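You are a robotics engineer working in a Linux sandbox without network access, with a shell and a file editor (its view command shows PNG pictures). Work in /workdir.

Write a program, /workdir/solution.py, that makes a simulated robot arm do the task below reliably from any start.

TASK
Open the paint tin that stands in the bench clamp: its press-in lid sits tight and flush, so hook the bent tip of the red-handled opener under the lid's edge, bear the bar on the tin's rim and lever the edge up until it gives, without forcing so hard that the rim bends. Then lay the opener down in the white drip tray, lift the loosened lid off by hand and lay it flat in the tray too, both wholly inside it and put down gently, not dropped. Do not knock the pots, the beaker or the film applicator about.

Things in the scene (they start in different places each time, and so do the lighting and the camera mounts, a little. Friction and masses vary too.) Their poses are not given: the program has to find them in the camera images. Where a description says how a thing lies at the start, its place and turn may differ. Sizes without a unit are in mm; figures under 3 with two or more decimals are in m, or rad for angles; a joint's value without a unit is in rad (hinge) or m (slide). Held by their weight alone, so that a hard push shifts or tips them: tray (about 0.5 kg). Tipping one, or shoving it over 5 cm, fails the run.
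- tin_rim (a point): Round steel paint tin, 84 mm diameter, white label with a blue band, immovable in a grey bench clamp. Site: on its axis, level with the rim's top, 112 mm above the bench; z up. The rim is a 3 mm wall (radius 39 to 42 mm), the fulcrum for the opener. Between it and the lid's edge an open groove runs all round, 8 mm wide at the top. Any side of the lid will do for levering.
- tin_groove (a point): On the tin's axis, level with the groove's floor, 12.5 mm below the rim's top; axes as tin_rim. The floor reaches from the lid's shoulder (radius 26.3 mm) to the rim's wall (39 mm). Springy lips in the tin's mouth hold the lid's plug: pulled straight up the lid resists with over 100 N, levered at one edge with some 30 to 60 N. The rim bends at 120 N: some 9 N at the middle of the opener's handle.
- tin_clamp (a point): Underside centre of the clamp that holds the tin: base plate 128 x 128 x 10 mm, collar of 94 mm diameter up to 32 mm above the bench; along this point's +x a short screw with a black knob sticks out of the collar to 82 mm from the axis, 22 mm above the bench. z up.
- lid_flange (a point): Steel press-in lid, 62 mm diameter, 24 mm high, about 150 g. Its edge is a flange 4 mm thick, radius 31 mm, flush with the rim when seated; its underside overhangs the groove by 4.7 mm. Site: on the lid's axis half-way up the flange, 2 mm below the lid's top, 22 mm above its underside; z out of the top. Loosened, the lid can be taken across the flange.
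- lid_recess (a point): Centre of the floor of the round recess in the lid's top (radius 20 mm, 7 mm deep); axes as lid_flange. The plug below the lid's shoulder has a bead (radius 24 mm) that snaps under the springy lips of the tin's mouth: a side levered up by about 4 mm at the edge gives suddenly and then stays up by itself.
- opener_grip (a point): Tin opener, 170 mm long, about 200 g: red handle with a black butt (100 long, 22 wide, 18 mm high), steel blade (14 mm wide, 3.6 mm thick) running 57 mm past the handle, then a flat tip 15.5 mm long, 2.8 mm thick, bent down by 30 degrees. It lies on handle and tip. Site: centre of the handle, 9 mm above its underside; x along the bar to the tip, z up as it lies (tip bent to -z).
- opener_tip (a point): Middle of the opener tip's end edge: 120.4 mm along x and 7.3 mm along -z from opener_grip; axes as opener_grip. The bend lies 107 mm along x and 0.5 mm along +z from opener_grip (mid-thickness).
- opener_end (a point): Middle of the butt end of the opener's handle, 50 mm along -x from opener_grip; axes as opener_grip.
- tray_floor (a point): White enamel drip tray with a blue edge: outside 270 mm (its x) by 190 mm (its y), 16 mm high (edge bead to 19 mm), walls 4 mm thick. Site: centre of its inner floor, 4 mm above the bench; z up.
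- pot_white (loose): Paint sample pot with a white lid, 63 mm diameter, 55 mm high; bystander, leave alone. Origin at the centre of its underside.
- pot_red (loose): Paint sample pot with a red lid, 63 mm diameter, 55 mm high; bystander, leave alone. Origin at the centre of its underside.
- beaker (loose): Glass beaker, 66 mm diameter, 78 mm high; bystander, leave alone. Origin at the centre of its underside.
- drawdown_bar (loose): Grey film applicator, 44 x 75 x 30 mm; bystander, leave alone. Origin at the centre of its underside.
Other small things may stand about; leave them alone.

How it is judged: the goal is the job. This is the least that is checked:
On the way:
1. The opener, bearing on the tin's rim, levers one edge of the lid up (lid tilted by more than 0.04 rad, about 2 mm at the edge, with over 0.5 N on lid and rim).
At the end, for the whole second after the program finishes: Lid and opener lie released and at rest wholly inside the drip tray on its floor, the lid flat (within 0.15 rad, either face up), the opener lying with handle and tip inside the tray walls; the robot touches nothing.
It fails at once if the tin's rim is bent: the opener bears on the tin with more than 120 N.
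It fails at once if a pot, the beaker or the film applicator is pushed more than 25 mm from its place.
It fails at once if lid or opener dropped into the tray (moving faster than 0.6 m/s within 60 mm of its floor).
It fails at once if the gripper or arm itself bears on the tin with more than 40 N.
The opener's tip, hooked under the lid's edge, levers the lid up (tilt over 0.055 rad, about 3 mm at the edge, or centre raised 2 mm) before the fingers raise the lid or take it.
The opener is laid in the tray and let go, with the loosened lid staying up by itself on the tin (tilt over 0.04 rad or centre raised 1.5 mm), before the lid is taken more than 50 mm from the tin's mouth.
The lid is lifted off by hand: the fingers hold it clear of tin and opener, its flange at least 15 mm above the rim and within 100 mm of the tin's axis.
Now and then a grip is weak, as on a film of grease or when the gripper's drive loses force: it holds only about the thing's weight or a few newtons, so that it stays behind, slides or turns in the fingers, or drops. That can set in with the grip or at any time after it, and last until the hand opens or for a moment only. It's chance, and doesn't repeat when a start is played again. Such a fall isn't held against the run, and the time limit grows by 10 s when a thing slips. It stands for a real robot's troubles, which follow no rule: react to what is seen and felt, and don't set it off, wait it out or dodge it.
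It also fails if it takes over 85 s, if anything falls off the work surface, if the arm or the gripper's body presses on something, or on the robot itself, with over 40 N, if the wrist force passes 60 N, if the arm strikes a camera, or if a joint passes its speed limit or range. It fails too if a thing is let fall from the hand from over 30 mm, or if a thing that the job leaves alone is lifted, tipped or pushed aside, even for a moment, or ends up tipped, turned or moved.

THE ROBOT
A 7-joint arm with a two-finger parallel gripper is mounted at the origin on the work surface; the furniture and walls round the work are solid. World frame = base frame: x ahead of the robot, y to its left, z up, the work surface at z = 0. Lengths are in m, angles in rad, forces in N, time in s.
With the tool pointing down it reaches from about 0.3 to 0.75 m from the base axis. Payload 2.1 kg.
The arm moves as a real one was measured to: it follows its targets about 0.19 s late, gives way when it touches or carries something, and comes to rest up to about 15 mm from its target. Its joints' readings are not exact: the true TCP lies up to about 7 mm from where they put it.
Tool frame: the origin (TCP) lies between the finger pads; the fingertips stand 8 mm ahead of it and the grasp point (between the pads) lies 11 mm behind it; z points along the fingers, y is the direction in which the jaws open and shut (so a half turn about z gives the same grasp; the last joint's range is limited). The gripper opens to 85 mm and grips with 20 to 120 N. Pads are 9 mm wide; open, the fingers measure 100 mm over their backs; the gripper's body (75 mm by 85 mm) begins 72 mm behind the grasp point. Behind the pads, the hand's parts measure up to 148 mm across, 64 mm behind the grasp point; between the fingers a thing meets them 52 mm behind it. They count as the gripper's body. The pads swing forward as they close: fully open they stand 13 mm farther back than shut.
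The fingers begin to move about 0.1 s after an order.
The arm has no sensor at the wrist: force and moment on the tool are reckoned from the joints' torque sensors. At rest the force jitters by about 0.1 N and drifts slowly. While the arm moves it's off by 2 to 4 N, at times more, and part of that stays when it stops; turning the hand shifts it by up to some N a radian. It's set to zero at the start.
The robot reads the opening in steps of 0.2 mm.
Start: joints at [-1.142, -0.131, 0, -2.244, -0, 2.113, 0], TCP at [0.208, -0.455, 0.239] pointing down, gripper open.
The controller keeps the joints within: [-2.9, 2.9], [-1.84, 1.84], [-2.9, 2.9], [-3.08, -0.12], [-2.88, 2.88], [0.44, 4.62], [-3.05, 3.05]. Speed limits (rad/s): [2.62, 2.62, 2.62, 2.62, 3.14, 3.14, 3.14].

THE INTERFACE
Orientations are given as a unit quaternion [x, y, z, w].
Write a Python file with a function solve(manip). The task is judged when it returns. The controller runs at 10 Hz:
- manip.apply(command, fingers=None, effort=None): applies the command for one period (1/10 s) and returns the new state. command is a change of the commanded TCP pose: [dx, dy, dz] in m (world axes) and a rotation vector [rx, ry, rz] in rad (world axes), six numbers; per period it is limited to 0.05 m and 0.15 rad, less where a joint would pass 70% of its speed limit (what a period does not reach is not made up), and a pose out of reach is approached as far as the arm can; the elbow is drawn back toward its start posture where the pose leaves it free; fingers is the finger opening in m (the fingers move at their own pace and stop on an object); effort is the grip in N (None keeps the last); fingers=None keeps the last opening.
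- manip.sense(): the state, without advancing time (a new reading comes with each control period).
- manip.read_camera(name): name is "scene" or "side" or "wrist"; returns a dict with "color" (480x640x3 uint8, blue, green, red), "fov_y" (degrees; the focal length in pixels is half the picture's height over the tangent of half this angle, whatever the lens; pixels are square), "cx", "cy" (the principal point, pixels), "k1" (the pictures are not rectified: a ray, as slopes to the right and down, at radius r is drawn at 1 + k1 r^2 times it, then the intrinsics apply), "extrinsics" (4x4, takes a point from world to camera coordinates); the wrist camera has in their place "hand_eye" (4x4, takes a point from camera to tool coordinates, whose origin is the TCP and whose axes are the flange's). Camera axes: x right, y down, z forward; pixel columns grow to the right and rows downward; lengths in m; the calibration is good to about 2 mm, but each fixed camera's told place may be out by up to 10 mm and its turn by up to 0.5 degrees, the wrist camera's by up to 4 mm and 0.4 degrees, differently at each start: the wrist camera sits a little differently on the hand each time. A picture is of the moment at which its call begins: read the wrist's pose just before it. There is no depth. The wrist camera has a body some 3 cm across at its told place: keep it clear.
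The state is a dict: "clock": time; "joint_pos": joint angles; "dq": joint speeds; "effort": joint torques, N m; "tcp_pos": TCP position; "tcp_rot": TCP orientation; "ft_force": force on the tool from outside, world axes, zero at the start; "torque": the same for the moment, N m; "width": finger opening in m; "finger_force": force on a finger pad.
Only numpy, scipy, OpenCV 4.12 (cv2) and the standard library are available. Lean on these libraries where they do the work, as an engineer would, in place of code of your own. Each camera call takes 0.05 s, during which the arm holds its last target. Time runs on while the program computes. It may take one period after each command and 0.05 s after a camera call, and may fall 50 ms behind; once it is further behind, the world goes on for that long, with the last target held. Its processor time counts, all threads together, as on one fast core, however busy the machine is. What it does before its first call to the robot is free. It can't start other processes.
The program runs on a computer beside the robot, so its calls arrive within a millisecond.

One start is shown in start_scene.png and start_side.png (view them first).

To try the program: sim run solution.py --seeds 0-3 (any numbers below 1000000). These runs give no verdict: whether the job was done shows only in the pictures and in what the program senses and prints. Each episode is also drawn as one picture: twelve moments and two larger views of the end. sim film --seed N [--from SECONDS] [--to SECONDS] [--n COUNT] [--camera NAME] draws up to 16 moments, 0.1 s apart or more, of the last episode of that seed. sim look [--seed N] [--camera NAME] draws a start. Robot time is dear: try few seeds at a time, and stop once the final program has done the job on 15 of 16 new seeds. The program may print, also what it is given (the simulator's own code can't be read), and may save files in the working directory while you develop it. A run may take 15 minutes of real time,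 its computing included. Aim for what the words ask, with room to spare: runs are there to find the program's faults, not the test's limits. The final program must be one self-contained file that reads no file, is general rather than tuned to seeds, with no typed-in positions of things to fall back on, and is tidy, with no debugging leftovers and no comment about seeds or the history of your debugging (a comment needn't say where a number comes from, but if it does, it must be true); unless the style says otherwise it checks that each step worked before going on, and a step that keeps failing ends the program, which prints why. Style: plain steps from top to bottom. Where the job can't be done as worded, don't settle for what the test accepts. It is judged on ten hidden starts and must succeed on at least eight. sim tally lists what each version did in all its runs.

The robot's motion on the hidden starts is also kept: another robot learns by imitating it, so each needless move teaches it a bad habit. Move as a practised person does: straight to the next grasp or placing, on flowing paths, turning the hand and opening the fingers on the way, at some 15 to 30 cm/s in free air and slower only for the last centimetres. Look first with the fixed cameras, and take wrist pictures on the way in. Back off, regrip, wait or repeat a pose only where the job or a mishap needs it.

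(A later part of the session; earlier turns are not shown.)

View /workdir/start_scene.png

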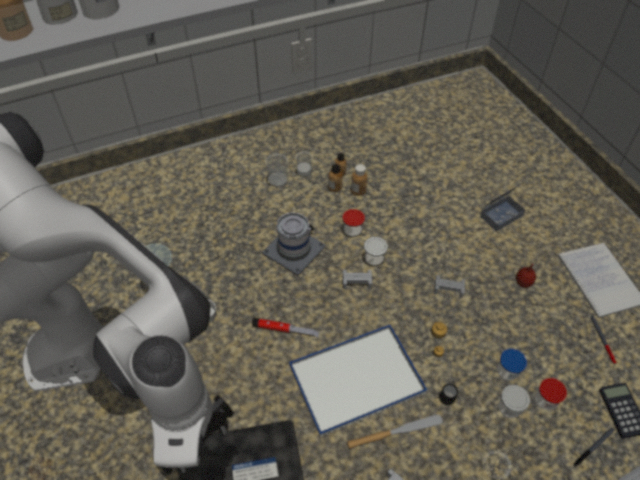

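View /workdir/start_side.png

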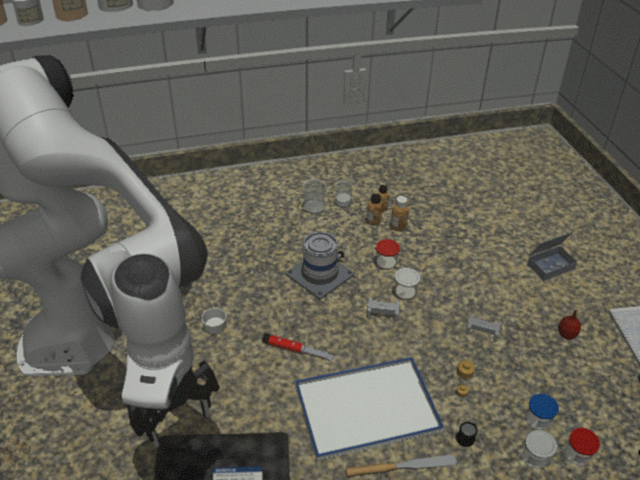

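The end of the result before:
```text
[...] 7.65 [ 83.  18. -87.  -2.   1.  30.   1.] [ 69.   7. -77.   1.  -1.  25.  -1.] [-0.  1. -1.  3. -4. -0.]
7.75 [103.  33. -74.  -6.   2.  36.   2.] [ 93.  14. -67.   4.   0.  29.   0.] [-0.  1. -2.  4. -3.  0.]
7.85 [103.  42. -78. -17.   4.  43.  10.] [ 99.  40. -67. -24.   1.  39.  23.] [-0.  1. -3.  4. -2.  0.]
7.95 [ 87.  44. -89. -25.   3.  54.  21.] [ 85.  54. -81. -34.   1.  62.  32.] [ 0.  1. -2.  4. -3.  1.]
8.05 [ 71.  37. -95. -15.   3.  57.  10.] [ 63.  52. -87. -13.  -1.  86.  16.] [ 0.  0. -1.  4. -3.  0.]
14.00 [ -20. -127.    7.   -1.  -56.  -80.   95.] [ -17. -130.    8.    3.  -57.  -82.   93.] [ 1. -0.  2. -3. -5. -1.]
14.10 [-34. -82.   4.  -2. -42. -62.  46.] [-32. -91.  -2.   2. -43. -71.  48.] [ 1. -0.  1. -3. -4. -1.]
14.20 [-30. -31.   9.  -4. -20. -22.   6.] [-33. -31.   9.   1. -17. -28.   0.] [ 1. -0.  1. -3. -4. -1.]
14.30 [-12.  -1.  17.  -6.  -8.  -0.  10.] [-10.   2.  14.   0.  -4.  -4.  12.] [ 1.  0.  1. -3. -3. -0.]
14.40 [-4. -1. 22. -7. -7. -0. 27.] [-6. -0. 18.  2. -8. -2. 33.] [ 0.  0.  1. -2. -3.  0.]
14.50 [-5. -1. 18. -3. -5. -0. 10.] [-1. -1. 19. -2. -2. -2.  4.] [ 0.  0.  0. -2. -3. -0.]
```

```bash
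cd /workdir; python3 - <<'E'
s=open('tune.py').read()
s=s.replace("d/p.npy","d/p2.npy").replace("FR=np.array([.48,.49,.35,.42,.6,.36,.2])","FR=np.array([.96,.88,.5,.96,1.25,.69,.43])")
s=s.replace("np.diag(.62*KQ)+F.T@np.diag([260]*3+[6]*3)@F","np.diag(1.15*KQ)+F.T@np.diag([385]*3+[14]*3)@F").replace("np.diag(DQ_)+F.T@np.diag([33]*3+[.9]*3)@F","np.diag(1.5*DQ_)+F.T@np.diag([36]*3+[1.9]*3)@F")
s=s.replace("m.load=2*rng.uniform(.85,1.15);arm.load=2","m.load=rng.uniform(2.6,4);arm.load=3.3")
s=s.replace("        self.bias=np.clip(self.bias+G['ki']*np.clip(ep,-G['cl'],G['cl']),-.04,.04)\n","        self.bias=np.clip(self.bias+G['ki']*np.clip(e,-G['cl'],G['cl']),-.04,.04)\n")
s=s.replace("G['kp']*ep+","np.array([G['k13'],1,G['k13'],1,1,1,1])*G['kp']*e+G['kd']*(vnow-inverse@J@s['dq'])+").replace("arm.load=0\n","arm.load=0;arm.bias=np.zeros(7)\n").replace("lag=LAG","lag=G['lag']").replace("m.t-LAG","m.t-G['lag']")
s=s.replace("h=arm.reachable(rng.uniform(.3,2.6),c)","h=arm.reachable(rng.uniform(.5,4.5),c)").replace("arm.move(2.3,c+","arm.move(max(2.3,abs(h-arm.goal[3])/.9),c+").replace("arm.move(1.6,g,h","arm.move(max(1.6,abs(h-arm.goal[3])/.9),g,h")
s=s.replace("G=dict(lead=.05,td=.1,ke=2.,eps=.01,mix=.8,fc=.8,f13=.5,ki=.15,cl=.01,kp=.5,ff=1.,tl=.17)","G=dict(lead=.12,td=.08,ke=4.,eps=.006,mix=.35,fc=.9,f13=.1,ki=.05,cl=.002,kp=.5,kd=.06,k13=.6,ff=1.,tl=.16,lag=.21)").replace("N=8","N=12").replace("<420","<600")
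s=s.replace("return t+.4*g+.15*j,","return t+.3*g+.3*j+.15*np.mean([np.abs(e[1:]).max() for e,_ in r]),").replace("print(np.round(c,2),{k:round(v,3) for k,v in G.items()},flush=True)","pass").replace("    print(cost(G,pool,16,100))","    print(np.round(best,2),{k:round(v,3) for k,v in G.items()},cost(G,pool,16,100))")
s=s.replace("rng.normal(0,.3)*","rng.normal(0,.08 if k in('lag','tl') else .3)*")
s=s.replace("    pool=Pool(4);","    pool=Pool(4);print('old',cost(dict(G,kp=.8,kd=.064,k13=1,f13=0,ke=5.5,ki=0,lag=.18),pool));")
open('tune.py','w').write(s)
E
OMP_NUM_THREADS=1 OPENBLAS_NUM_THREADS=1 python3 tune.py
```

```text
old (2.08383489741885, 0.8244239428784497, 1.1554734635755952, 1.0507300214724253, 4.029084306359197)
(1.2768026355739024, 0.864152554136728, 0.6294545595659937, 0.6536568386902367, 1.996823251915636)
[1.18 0.74 0.56 0.76 1.85] {'lead': 0.136, 'td': 0.134, 'ke': 5.488, 'eps': 0.008, 'mix': 0.305, 'fc': 1.0, 'f13': 0.029, 'ki': 0.078, 'cl': 0.003, 'kp': 0.535, 'kd': 0.055, 'k13': 0.648, 'ff': 1, 'tl': 0.135, 'lag': 0.188} (1.2594874153004103, 0.9026343479142553, 0.5859416379266568, 0.7648929905263693, 2.0871573646829846)
```

```bash
cd /workdir; python3 - <<'E'
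s=open('lib.py').read()
a=s.index("JOINT_STIFFNESS = ");b=s.index("def jacobian")
s=s[:a]+'''JOINT_STIFFNESS = np.diag([23.0, 17.0, 29.0, 14.5, 20.0, 14.5, 5.8])
FLANGE_STIFFNESS = np.diag([192.0] * 3 + [7.0] * 3)
JOINT_DAMPING = np.diag([3.0, 4.5, 3.8, 3.8, 2.3, 1.5, 0.75])
FLANGE_DAMPING = np.diag([18.0] * 3 + [0.95] * 3)
FRICTION = np.array([0.0, 0.44, 0.0, 0.48, 0.62, 0.34, 0.21])
FEEDBACK = np.array([0.35, 0.55, 0.35, 0.55, 0.55, 0.55, 0.55])
FLANGE_TO_TCP = 0.183
LAG = 0.19


'''+s[b:]
a=s.index("        error = inverse @ (self.error");b=s.index("        torque = FRICTION")
s=s[:a]+'''        error = inverse @ self.error
        drift = inverse @ (self.velocity(t - LAG) - J @ self.state["dq"])
        speed = inverse @ self.velocity(t + 0.13)
        self.sliding += 0.3 * (np.tanh((speed + 5.5 * error + 0.7 * drift) / 0.008) - self.sliding)
'''+s[b:]
s=s.replace("give - 0.16 * speed + 0.8 * error","give - 0.14 * speed + FEEDBACK * error + 0.055 * drift")
open('lib.py','w').write(s)
E
cat > t.py <<'E'
from lib import *
exec(open('off.py').read())
m=np.array([2.5,1.8,-.8])/1000
for k,ii in (('a',(11,12,13,14,15,16,17)),('b',(11,12,13,14,15,16,17,18))):
  log,pics=load(k);W=[(s,c) for n,s,c in pics if n=='wrist']
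  for i in ii:
    w,h=wv(*W[i],m);c=np.array([.5623,.146,.111]);u=along(rad(80))
    a,sa=spot_circles(w,c,(.039,.042),.01);b,sb=spot_circles(w,c,(.020,.031),.01);d=a-w.eye
    print(k,i,a*1000,round(sa,2),b*1000,round(sb,2),'shift',(b-a)@u*1000,'slope',np.hypot(*d[:2])/-d[2])
E
python3 t.py
```

```text
a 11 [562.3 146.  111. ] 0.36 [560.3 148.  111. ] 0.4 shift 1.6223191506905568 slope 0.44748674551390893
a 12 [560.3 146.  111. ] 0.42 [559.3 148.  111. ] 0.44 shift 1.795967328357487 slope 0.6823496163189762
a 13 [559.3 146.  111. ] 0.47 [559.3 148.  111. ] 0.56 shift 1.9696155060244178 slope 0.9219068743988628
a 14 [558.3 145.  111. ] 0.52 [558.3 147.  111. ] 0.68 shift 1.9696155060244178 slope 1.1628149125323082
a 15 [558.3 145.  111. ] 0.63 [558.3 147.  111. ] 0.71 shift 1.9696155060244178 slope 1.3135728172246988
a 16 [558.3 144.  111. ] 0.61 [558.3 146.  111. ] 0.64 shift 1.9696155060244178 slope 1.137117195082542
a 17 [557.3 144.  111. ] 0.69 [557.3 146.  111. ] 0.7 shift 1.9696155060244178 slope 1.1848498163967256
b 11 [562.3 148.  111. ] 0.46 [562.3 147.  111. ] 0.6 shift -0.9848077530122089 slope 0.07399087974248851
b 12 [561.3 148.  111. ] 0.44 [561.3 147.  111. ] 0.53 shift -0.9848077530122089 slope 0.2113995252831499
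b 13 [561.3 141.  111. ] 0.4 [560.3 148.  111. ] 0.56 shift 6.720006093418531 slope 0.36315226033900766
b 14 [560.3 146.  111. ] 0.47 [560.3 148.  111. ] 0.71 shift 1.9696155060244178 slope 0.6034200870620549
b 15 [559.3 146.  111. ] 0.62 [559.3 148.  111. ] 0.67 shift 1.9696155060244178 slope 0.8357915025828156
b 16 [559.3 146.  111. ] 0.62 [559.3 148.  111. ] 0.62 shift 1.9696155060244178 slope 1.0552845121627352
b 17 [558.3 145.  111. ] 0.62 [559.3 148.  111. ] 0.58 shift 3.128071436703557 slope 1.1857839809462551
b 18 [558.3 145.  111. ] 0.62 [559.3 147.  111. ] 0.64 shift 2.143263683691348 slope 1.0550419789589667
```

```bash
cd /workdir; cat > t.py <<'E'
from lib import *
exec(open('off.py').read())
m=np.array([2.5,1.8,-.8])/1000;rows=[]
for k,ii in (('a',(13,14,16)),('b',(15,17,18))):
  log,pics=load(k);W=[(s,c) for n,s,c in pics if n=='wrist'];ims=[]
  for i in ii:
    w,h=wv(*W[i],m);c=np.array([.559,.146,.111]);u=along(rad(80));v=np.cross(u,UP)
    x,y=np.meshgrid(np.arange(-.06,.06,.0002),np.arange(.06,-.06,-.0002))
    im=np.nan_to_num(w.sample(c+x[...,None]*v+y[...,None]*u)).astype('u1')
    for r in(20,31,39,42):
        for a in ANGLES: cv2.circle(im,(int(300+5*r*np.cos(a)),int(300+5*r*np.sin(a))),1,(0,0,255),-1)
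    ims.append(im)
  rows.append(np.hstack(ims))
cv2.imwrite('m.png',np.vstack(rows))
E
python3 t.py
```

View /workdir/m.png

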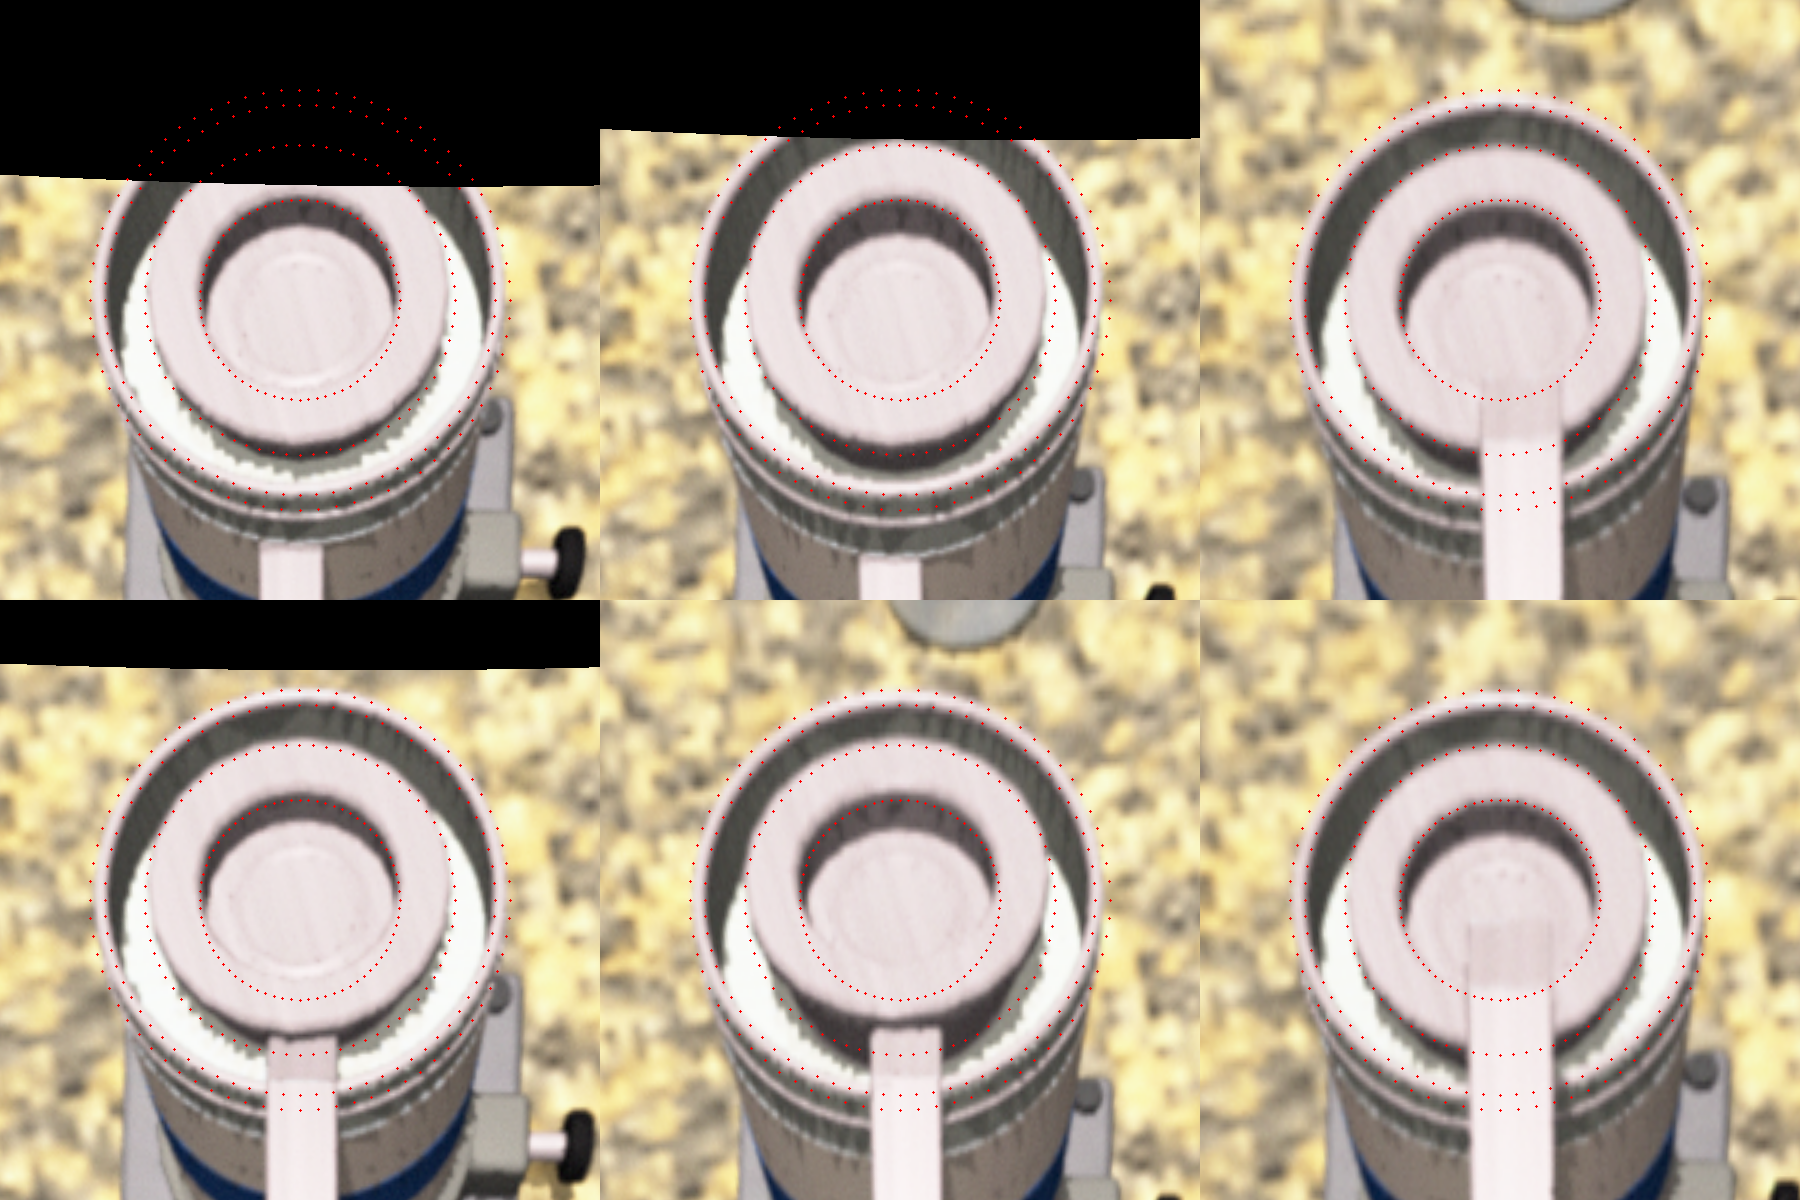

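```bash
cd /workdir; python3 - <<'E'
s=open('lib.py').read()
a=s.index("def circle_edges");b=s.index("def locate_tin")
s=s[:a]+'''def circle_edges(view, centre, radius, reach, sign=1, spokes=SPOKES):
    """Pixels near a level circle where the picture most sharply brightens (sign 1) or darkens outward."""
    s = np.arange(-reach, reach + 1e-6, 0.0002)
    grey = np.log(view.sample(centre + spokes[:, None] * (radius + s)[:, None])[..., :2].mean(2) + 10)
    slope = sign * gaussian_filter1d(grey, 1.5, axis=1, order=1, mode="nearest")
    inside = np.isfinite(slope).all(1)
    slope, spokes = slope[inside], spokes[inside]
    at = slope.argmax(1)
    good = (slope.max(1) > 0.006) & (at > 0) & (at < len(s) - 1)
    return view.project(centre + spokes[good] * (radius + s[at[good]])[:, None])


def lid_lift(view, tin, heading):
    """How much higher the lid's levered edge stands than its far edge, from a slanting view along heading."""
    u = along(heading)
    centre, _ = spot_circles(view, tin, (RECESS_R, FLANGE_R), 0.01)
    def arc(start, stop):
        turns = heading + rad(np.r_[np.arange(start, stop, 2), -np.arange(start, stop, 2)])
        return np.array([along(a) for a in turns])
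    far = circle_edges(view, centre, FLANGE_R, 0.003, -1, arc(1, 45))
    near = circle_edges(view, centre, FLANGE_R - 0.003, 0.006, -1, arc(125, 165))
    if min(len(far), len(near)) < 15:
        return None
    pixels = np.vstack([far, near])
    level = view.on_plane(pixels, tin[2])
    def misfit(x):
        share = 0.5 - (level - centre) @ u / (2 * FLANGE_R)
        points = level + (view.eye - level) * (x[2] * share / (view.eye[2] - tin[2]))[:, None]
        return np.linalg.norm(points[:, :2] - x[:2], axis=1) - FLANGE_R
    fit = least_squares(misfit, np.r_[centre[:2], 0], loss="soft_l1", f_scale=0.0002, x_scale=0.001)
    print('   lift %.2f'%(fit.x[2]*1000),len(far),len(near),np.median(np.abs(fit.fun[len(far):]))*1000)
    return fit.x[2]


'''+s[b:]
s=s.replace("search, slice(None))","search)")
open('lib.py','w').write(s)
s=open('p3.py').read()
s=s.replace("arm.move(3.5,pitch=rad(-14)-LEAN)","arm.move(5,pitch=rad(-28)-LEAN)").replace("arm.load=2","arm.load=1.9")
s=s.replace("if k%4==0: arm.look()","if k%3==0 and k>20: w,h=arm.look(); lid_lift(w,tin,heading); print('     rivets',(find_rivets(h,0)-find_rivets(H[-1],0)).ravel())")
s=s.replace("arm.goal[:3]-.015*u+.006*UP","arm.goal[:3]-.015*u+.001*UP").replace("arm.goal[:3]+.03*UP,delay=.5","arm.goal[:3]+.02*UP-.02*u,delay=.5").replace("    held()\n","    held()\n").rstrip()+"\n    lid_lift(arm.look()[0],tin,heading)\n"
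s=s.replace("    while arm.left()>-.2: arm.tick(); rep()\n    held()","    arm.run()\n    held()")
open('p3.py','w').write(s)
E
cat > t.py <<'E'
from lib import *
exec(open('off.py').read())
m=np.array([2.5,1.8,-.8])/1000
for k,ii in (('a',(14,15,16,17)),('b',(14,15,16,17,18))):
  log,pics=load(k);W=[(s,c) for n,s,c in pics if n=='wrist']
  for i in ii:
    w,h=wv(*W[i],m);print(k,i,(find_rivets(h,0)-find_rivets(wv(*W[6],m)[1],0)).ravel());lid_lift(w,np.array([.5623,.146,.111]),rad(80))
E
python3 t.py; cat lib.py p3.py rec.py > try.py; sim run try.py --seeds 5;  python3 z.py 17683 220,420,0,200,2 $(seq 9 23)
```

View /workdir/m.png

```text
a 14 [ 0.03 -0.14 -0.13 -0.33]
   lift 1.47 21 40 0.27432240137536745
a 15 [ 0.03 -0.13 -0.11 -0.35]
   lift 0.87 44 40 0.22390693840040193
a 16 [ 0.08 -0.03 -0.14 -0.11]
   lift 0.86 44 38 0.3489804519965292
a 17 [ 0.07 -0.07 -0.1  -0.14]
   lift 1.04 44 40 0.32099427973565287
b 14 [-0.23  0.13 -0.02  0.27]
   lift 5.82 26 40 0.3094998725536261
b 15 [-0.07  0.26 -0.01  0.34]
   lift 5.23 44 40 0.2796464819802592
b 16 [-0.05  0.21 -0.05  0.21]
   lift 5.51 44 40 0.198297758438052
b 17 [-0.25 -0.12 -0.04  0.18]
   lift 6.06 44 40 0.23927643099136942
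b 18 [-0.07  0.   -0.06  0.16]
   lift 0.98 44 40 0.3805309186429816
seed 5: ran (17.2 s)
  peaks (forces smoothed over 0.04 s; joint_speed as a share of its limit): {'wrist_N': 6.66, 'joint_speed': 0.41}
  printed:
    mount [ 2.5173  1.773  -0.7865]
    2.1 opener [548.4536 -76.4528   6.465 ] 1.701140118633069 [ 7.4063  7.1937 -0.2434  5.6436 -2.0115 -3.7115]
    2.95 opener [550.3391 -77.1703   7.2668] 1.6991012918634876 [ 0.8024  0.0996 -0.1179  0.263  -3.9893 -0.8127]
    4.15 [-1.1358  0.443  -0.8172  3.9591  0.6973 -0.3363] 0.017278 101.12148815569974
    4.2 held [-10.2004   0.4583  -2.9164] [ 0.1782 -0.7933 -0.    ] [-96.3425   0.833   54.3578]
    4.65 held [-10.1829   0.4642  -3.0967] [ 0.1051 -0.5744  0.001 ] [-96.0677   0.6853  54.9364]
    5.0 held [-10.1991   0.4407  -2.9918] [ 0.1197 -0.5015  0.0009] [-96.0254   0.6925  54.9699]
    5.75 held [-10.1758   0.3933  -2.8602] [ 0.1128 -0.4288  0.0009] [-96.0302   0.6305  54.9958]
       tin [560.2741 145.2437 109.747 ] 0.45 [(59, -0.01), (50, -0.01), (27, 0.01)] 125
       tin [562.37   145.9121 110.8936] 0.52 [(52, -0.0), (47, -0.01), (45, -0.01)] 144
       tin [562.4288 145.952  110.8469] 0.49 [(55, 0.0), (49, -0.02), (43, -0.01)] 145
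    7.35 tip r 36.2 y 0.6 z 4.5 heel 41.1 15.0 th 71.7 [ 0.6  1.5 -0.6  1.7 -4.1  0.7] F [ 0.1 -2.3 -3.7] M [-0.54 -0.47 -0.07]
    7.45 tip r 36.2 y 0.4 z 4.4 heel 41.1 14.9 th 71.8 [ 0.6  1.1 -0.7  2.6 -3.3  0.4] F [-0.2 -2.1 -3.6] M [-0.48 -0.42 -0.07]
    7.55 tip r 36.7 y -0.0 z 4.3 heel 41.6 14.8 th 71.8 [ 0.4  1.1 -0.7  3.3 -2.7  0.2] F [ 0.4 -2.3 -3.6] M [-0.56 -0.64  0.02]
    7.65 tip r 36.9 y -0.2 z 3.7 heel 41.8 14.2 th 71.8 [ 0.1  1.6 -1.   4.  -2.   0.7] F [ 0.3 -2.4 -3.5] M [-0.51 -0.57  0.01]
    7.75 tip r 36.4 y -0.3 z 2.5 heel 41.3 13.0 th 71.8 [ 0.1  2.1 -1.5  4.5 -1.5  0.7] F [ 0.2 -2.1 -3.3] M [-0.43 -0.5  -0.05]
    7.85 tip r 35.7 y -0.2 z 0.3 heel 40.6 10.8 th 71.8 [-0.1  1.8 -1.8  4.4 -0.9 -0.6] F [-0.1 -2.1 -4.3] M [-0.31 -0.43 -0.09]
    7.95 tip r 35.1 y -0.1 z -2.4 heel 40.0 8.1 th 71.8 [-0.1  1.4 -1.5  4.2 -1.1 -1.1] F [ 1.1 -1.5 -3.5] M [-0.28 -0.88  0.1 ]
    8.05 tip r 34.4 y -0.3 z -4.8 heel 39.3 5.7 th 71.8 [-0.1  1.2 -0.9  3.9 -1.5 -0.9] F [ 1.3 -2.5 -3.1] M [-0.62 -0.95  0.09]
    8.15 tip r 33.8 y -0.5 z -6.9 heel 38.7 3.6 th 71.8 [-0.3  1.  -0.6  3.4 -1.3 -0.9] F [ 2.4 -1.9 -2.2] M [-0.56 -1.33  0.27]
    8.25 tip r 33.2 y -0.5 z -8.8 heel 38.2 1.7 th 71.8 [-0.5  0.8 -0.7  3.1 -1.1 -1.3] F [ 2.3 -1.8 -2.2] M [-0.54 -1.24  0.23]
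    8.35 tip r 33.4 y -0.5 z -9.9 heel 38.3 0.6 th 71.8 [-0.6  0.6 -1.   3.  -1.  -1.5] F [ 1.7 -1.9 -0.6] M [-0.54 -1.09  0.19]
    8.45 tip r 33.6 y -1.0 z -9.9 heel 38.5 0.5 th 71.8 [-0.5  1.  -1.8  3.6 -1.  -1. ] F [ 1.7 -2.1 -0.3] M [-0.53 -1.04  0.22]
    8.55 tip r 33.6 y -1.1 z -10.1 heel 38.5 0.4 th 71.8 [-0.8  1.4 -3.1  4.1  0.  -0.9] F [ 1.5 -2.2  0.4] M [-0.61 -0.97  0.24]
    8.65 tip r 33.7 y -1.2 z -10.3 heel 38.6 0.2 th 71.8 [-0.8  1.6 -3.9  4.7  0.6 -1.2] F [ 1.5 -2.3  0.9] M [-0.66 -0.92  0.24]
    8.75 tip r 33.7 y -1.3 z -10.3 heel 38.6 0.2 th 71.8 [-0.9  1.7 -4.1  4.9  1.  -0.8] F [ 1.2 -2.2  1.1] M [-0.57 -0.88  0.24]
    8.85 tip r 33.7 y -1.3 z -10.4 heel 38.6 0.1 th 71.8 [-0.8  1.7 -4.   4.3  1.1  0.6] F [ 0.9 -1.9  1.5] M [-0.57 -0.8   0.21]
    9.00 tip r 33.7 y -1.4 z -10.4 heel 38.6 0.1 th 71.8 [-0.8  1.8 -3.9  4.2  1.   1.9] F [ 0.9 -2.   1.4] M [-0.58 -0.77  0.17]
    9.10 tip r 33.6 y -1.5 z -10.4 heel 38.5 0.1 th 71.8 [-0.8  1.7 -3.9  4.7  1.3  1.8] F [ 0.9 -1.9  1.6] M [-0.61 -0.8   0.2 ]
    9.20 tip r 33.3 y -1.8 z -10.4 heel 38.2 0.1 th 71.7 [-0.9  1.6 -3.9  4.4  1.6  2.3] F [ 1.3 -2.5  1.8] M [-0.81 -0.89  0.24]
    9.30 tip r 32.9 y -2.1 z -10.4 heel 37.9 0.0 th 71.5 [-1.   1.4 -3.8  4.2  1.8  4.4] F [ 1.1 -2.3  2.8] M [-0.89 -0.81  0.22]
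    9.40 tip r 32.6 y -2.4 z -10.5 heel 37.7 -0.1 th 71.0 [-1.4  1.  -3.6  4.6  1.5  4.8] F [ 0.9 -2.6  2.6] M [-0.95 -0.73  0.18]
    9.50 tip r 32.5 y -2.3 z -10.4 heel 37.6 -0.1 th 70.4 [-2.   0.8 -3.2  4.4  0.3  2.6] F [ 0.4 -2.6  1.9] M [-0.92 -0.65  0.06]
    9.60 tip r 32.2 y -2.2 z -10.2 heel 37.5 0.1 th 69.7 [-2.2  0.7 -2.9  3.6 -0.9  1.2] F [ 0.4 -2.7  1.7] M [-0.98 -0.62  0.06]
    9.70 tip r 32.0 y -2.0 z -10.0 heel 37.4 0.2 th 68.9 [-2.1  0.5 -2.7  3.1 -0.8  0.9] F [ 1.3 -3.5  1. ] M [-1.26 -0.86  0.15]
    9.80 tip r 31.7 y -1.8 z -9.9 heel 37.3 0.3 th 68.0 [-2.   0.2 -2.4  3.6 -0.4  0.5] F [ 1.5 -3.9  0.5] M [-1.38 -0.95  0.15]
    9.90 tip r 31.1 y -1.2 z -9.8 heel 36.9 0.2 th 66.9 [-1.8 -0.1 -2.2  4.2 -0.5  0. ] F [ 1.4 -3.   0.1] M [-1.07 -0.76  0.08]
    10.00 tip r 30.3 y -0.6 z -9.7 heel 36.4 0.2 th 65.7 [-1.5 -0.7 -1.8  4.2 -1.8 -0.8] F [ 0.8 -3.8 -1. ] M [-1.23 -0.53 -0.07]
    10.10 tip r 29.8 y -0.1 z -9.6 heel 36.0 0.1 th 64.4 [-1.2 -1.4 -1.5  4.1 -2.9 -1.8] F [ 0.9 -4.  -1.5] M [-1.18 -0.48 -0.11]
    10.20 tip r 29.6 y 0.1 z -9.6 heel 36.1 0.0 th 63.0 [-0.9 -1.9 -1.2  3.9 -3.7 -2.4] F [ 0.9 -3.8 -1.3] M [-1.25 -0.5  -0.12]
    10.30 tip r 29.5 y 0.2 z -9.6 heel 36.2 -0.1 th 61.5 [-0.8 -1.9 -0.9  3.5 -4.2 -2.5] F [ 0.2 -4.5 -2. ] M [-1.36 -0.19 -0.31]
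    10.40 tip r 29.3 y 0.4 z -9.5 heel 36.3 -0.3 th 59.9 [-0.7 -1.7 -0.7  3.  -4.7 -2.7] F [ 0.  -3.8 -1.2] M [-1.3  -0.17 -0.3 ]
    10.50 tip r 28.8 y 0.6 z -9.5 heel 36.0 -0.5 th 58.2 [-0.5 -1.7 -0.5  2.8 -5.2 -3.1] F [ 2.3 -2.9 -1.8] M [-0.89 -0.68  0.07]
    10.60 tip r 28.2 y 0.8 z -9.5 heel 35.7 -0.7 th 56.5 [-0.4 -1.9 -0.3  2.5 -5.7 -3.4] F [ 0.3 -3.1 -1.9] M [-0.95 -0.04 -0.28]
    10.70 tip r 27.7 y 1.0 z -9.4 heel 35.5 -0.8 th 54.6 [-0.3 -2.2 -0.1  2.1 -6.  -3.8] F [-0.3 -3.3 -0.9] M [-1.24  0.01 -0.44]
    10.80 tip r 27.2 y 1.1 z -9.2 heel 35.3 -0.9 th 52.7 [-0.2 -2.4  0.1  1.8 -6.3 -4.1] F [-0.1 -2.4  0.6] M [-1.13 -0.17 -0.33]
    10.90 tip r 26.8 y 1.2 z -8.8 heel 35.1 -0.8 th 50.8 [-0.2 -2.6  0.2  1.2 -6.5 -4.4] F [-0.8 -2.5  0.4] M [-1.22  0.09 -0.49]
    11.00 tip r 26.6 y 1.5 z -8.1 heel 35.2 -0.4 th 48.8 [-0.1 -2.8  0.1  0.7 -6.3 -4.6] F [-0.7 -2.9 -1.7] M [-0.94  0.45 -0.53]
         rivets [-0.0251  0.1036 -0.0152  0.0645]
    11.15 tip r 27.4 y 2.3 z -7.0 heel 36.4 0.3 th 46.1 [ 0.6 -2.7 -0.6  0.8 -5.5 -4.8] F [-0.9 -3.3 -2. ] M [-0.98  0.54 -0.66]
    11.25 tip r 26.0 y 2.8 z -5.2 heel 35.2 1.8 th 44.1 [ 1.3 -1.9 -1.5  5.9 -5.7 -4.9] F [-1.9 -4.2 -1.1] M [-1.41  0.97 -1.03]
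    11.35 tip r 25.1 y 3.3 z -4.1 heel 34.6 2.5 th 41.6 [ 1.7 -3.1 -3.   6.2 -4.5 -4.7] F [-1.3 -4.1 -3.3] M [-0.99  1.19 -0.92]
       lift 9.83 28 40 0.9463950916754026
         rivets [-0.0297  0.0973 -0.0484  0.042 ]
    11.50 tip r 27.1 y 2.8 z -6.1 heel 37.0 0.0 th 38.7 [ 2.1 -3.1 -2.5 -1.3 -2.7 -5.7] F [-1.6 -1.9 -0.7] M [-0.62  0.6  -0.67]
    11.60 tip r 25.4 y 1.9 z -5.5 heel 35.5 0.3 th 36.7 [ 2.  -1.3 -1.   4.3 -4.5 -5.4] F [-0.7 -2.5 -1. ] M [-0.86  0.8  -0.71]
    11.70 tip r 25.2 y 0.3 z -5.0 heel 35.4 0.4 th 34.5 [ 0.9 -2.6 -1.4  6.1 -3.  -4.4] F [-0.9 -2.  -0.3] M [-0.73  0.69 -0.58]
       lift 5.96 44 40 0.2613793255663108
         rivets [ 0.0598  0.2117 -0.0287  0.1086]
    11.85 tip r 26.6 y -0.8 z -5.8 heel 37.1 -1.0 th 31.7 [-1.  -1.6 -1.   5.8  4.7 -2.2] F [-1.7 -1.1  0.9] M [-0.41  0.45 -0.7 ]
    11.95 tip r 25.4 y 0.5 z -4.5 heel 36.1 -0.1 th 29.7 [-0.8 -0.6 -0.5 10.3  4.6 -0.2] F [-2.1 -2.2 -1. ] M [-0.57  1.23 -0.96]
    12.05 tip r 25.1 y 2.3 z -3.8 heel 36.0 0.3 th 27.6 [ 0.3 -1.9 -1.6 12.5  1.9  0.9] F [-2.2 -2.7 -1.1] M [-0.72  1.32 -1.17]
       lift 5.16 44 40 0.26348926763781166
         rivets [-0.0309  0.2121 -0.0558  0.212 ]
    12.20 tip r 25.9 y 2.8 z -3.9 heel 36.9 -0.4 th 24.5 [ 2.3 -1.9 -1.5  7.8 -2.  -0.4] F [-2.1 -2.4  0.4] M [-0.67  0.76 -1.04]
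    12.30 tip r 25.2 y 2.1 z -3.0 heel 36.3 0.2 th 22.6 [ 2.3 -1.2 -1.   8.4 -4.4 -2.5] F [-4.5 -1.3 -0.3] M [-0.47  1.69 -1.15]
    12.40 tip r 24.8 y 2.0 z -2.5 heel 36.1 0.3 th 20.6 [ 1.4 -1.7 -1.7  9.5 -4.8 -4.2] F [-4.2 -2.7 -0.9] M [-0.56  1.72 -1.41]
       lift 5.28 44 40 0.25356644455554883
         rivets [-0.1142  0.2031 -0.0228  0.2096]
    12.55 tip r 24.6 y 2.2 z -2.4 heel 36.0 -0.3 th 17.7 [ 1.3 -1.9 -1.2  4.8 -4.1 -4.3] F [-4.  -1.1 -0.3] M [-0.36  1.34 -1.08]
    12.65 tip r 24.4 y 2.2 z -1.9 heel 35.8 -0.0 th 16.1 [ 1.5 -2.  -0.8  4.5 -6.  -4.4] F [-5.7 -1.6  1. ] M [-0.63  1.49 -1.33]
    12.75 tip r 24.4 y 2.3 z -1.0 heel 35.9 0.4 th 14.3 [ 1.2 -2.1 -1.3  7.3 -6.  -6.2] F [-4.2 -0.8 -0.4] M [-0.34  1.57 -1.01]
       lift 6.28 44 40 0.23623965511317296
         rivets [-0.1474  0.1971 -0.0187  0.2128]
    12.90 tip r 24.3 y 2.4 z -1.1 heel 35.8 -0.1 th 11.8 [ 1.4 -2.1 -1.3  3.5 -4.5 -6.6] F [-4.  -1.7 -0. ] M [-0.49  1.31 -1.34]
    13.00 tip r 24.2 y 2.3 z -0.7 heel 35.7 0.0 th 10.4 [ 1.5 -2.1 -0.7  3.2 -5.7 -6. ] F [-5.2 -1.9 -0.3] M [-0.43  1.68 -1.4 ]
    13.10 tip r 24.3 y 2.2 z 0.0 heel 35.9 0.4 th 9.0 [ 1.3 -2.2 -1.1  4.8 -5.6 -7.1] F [-4.9 -1.8 -1.5] M [-0.28  1.98 -1.46]
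       lift -1.80 38 40 0.5451588339290547
         rivets [-0.1417  0.1999 -0.0173  0.2564]
    13.25 tip r 24.5 y 1.9 z 0.0 heel 36.1 0.1 th 7.0 [ 1.1 -1.8 -1.2  2.8 -4.1 -6.3] F [-5.9 -2.5 -1.1] M [-0.36  1.87 -1.85]
    13.35 tip r 24.4 y 1.9 z 0.3 heel 36.0 0.1 th 6.0 [ 1.1 -1.8 -0.8  2.3 -4.6 -5.7] F [-6.7 -3.2 -1.3] M [-0.39  2.11 -2.1 ]
    13.45 tip r 24.6 y 1.7 z 0.7 heel 36.1 0.3 th 4.9 [ 1.  -1.9 -1.   3.4 -4.6 -6.4] F [-6.7 -2.6 -2.3] M [-0.16  2.42 -1.96]
       lift 7.95 44 40 0.4217421595875577
         rivets [-0.1527  0.2461 -0.0262  0.2892]
    13.60 tip r 25.2 y 0.7 z 0.8 heel 36.8 0.1 th 3.6 [ 0.8 -1.5 -1.   2.  -3.7 -5. ] F [-5.8 -2.7 -2. ] M [-0.21  2.12 -1.86]
    13.70 tip r 25.3 y 0.6 z 1.1 heel 36.8 0.2 th 2.9 [ 0.3 -1.  -0.8  1.9 -3.6 -3.1] F [-6.4 -2.7 -2.3] M [-0.19  2.28 -1.91]
    13.80 tip r 25.3 y 0.7 z 1.2 heel 36.8 0.2 th 2.4 [ 0.2 -0.9 -1.   2.  -3.4 -3.4] F [-5.9 -3.5 -2.4] M [-0.21  2.31 -2.11]
       lift 7.61 44 39 0.7578465382691926
         rivets [-0.0963  0.2687 -0.0716  0.3215]
    13.95 tip r 25.2 y 0.7 z 1.0 heel 36.7 0.0 th 1.8 [ 0.3 -1.  -0.9  1.5 -2.9 -3.1] F [-6.3 -3.3 -1.1] M [-0.36  1.89 -2.13]
    14.05 tip r 25.2 y 0.7 z 1.2 heel 36.7 0.1 th 1.7 [ 0.4 -1.1 -0.7  1.1 -2.7 -1.8] F [-6.8 -3.4 -1. ] M [-0.41  1.91 -2.15]
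    14.15 tip r 25.3 y 0.5 z 1.6 heel 36.8 0.5 th 1.6 [ 0.5 -1.1 -0.7  1.  -2.6 -1.2] F [-6.6 -3.2 -1.5] M [-0.37  2.12 -2.1 ]
       lift 7.61 44 39 1.0087272921519008
         rivets [-0.0899  0.2491 -0.0673  0.2956]
    14.30 tip r 25.2 y 0.4 z 2.0 heel 36.8 0.9 th 1.4 [ 0.3 -1.1 -1.1 -1.6 -1.6 -0.2] F [-6.4 -3.4 -2.3] M [-0.31  2.34 -2.13]
    15.85 held [-10.2994   0.4227  -2.8413] [ 0.1104 -0.5014  0.0009] [-95.998    0.6548  54.7914]
       lift 2.12 41 40 0.6170734071491644
    log 17683
seed 5 drawn, picture: /workdir/pics/film_22_5.png
1 run
```

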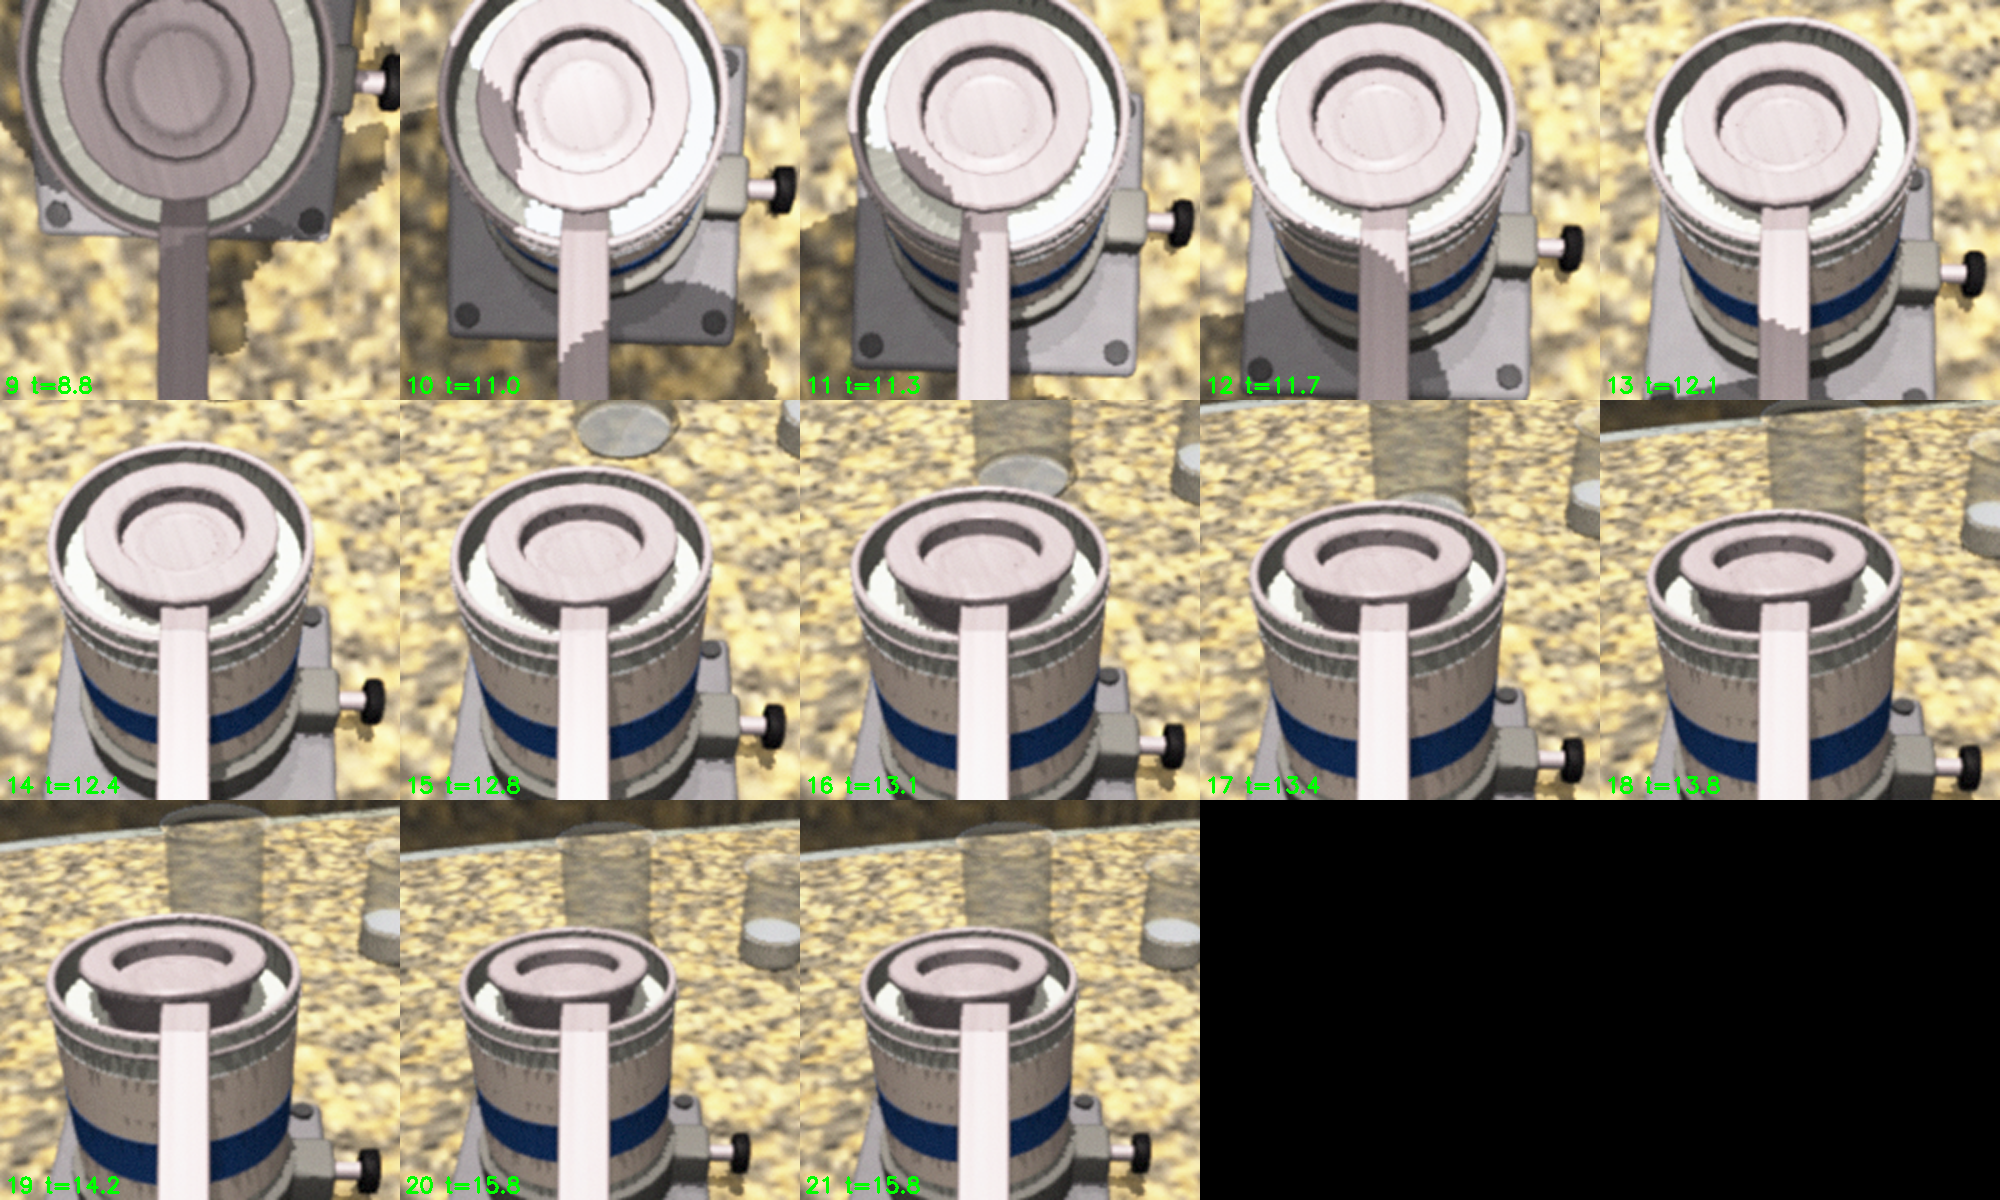

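```bash
cd /workdir; cp d/run_17683.pkl d/run_c.pkl; python3 z.py c 235,385,0,150,4 12 14 15 16 19 21
```

View /workdir/m.png

View /workdir/pics/film_22_5.png

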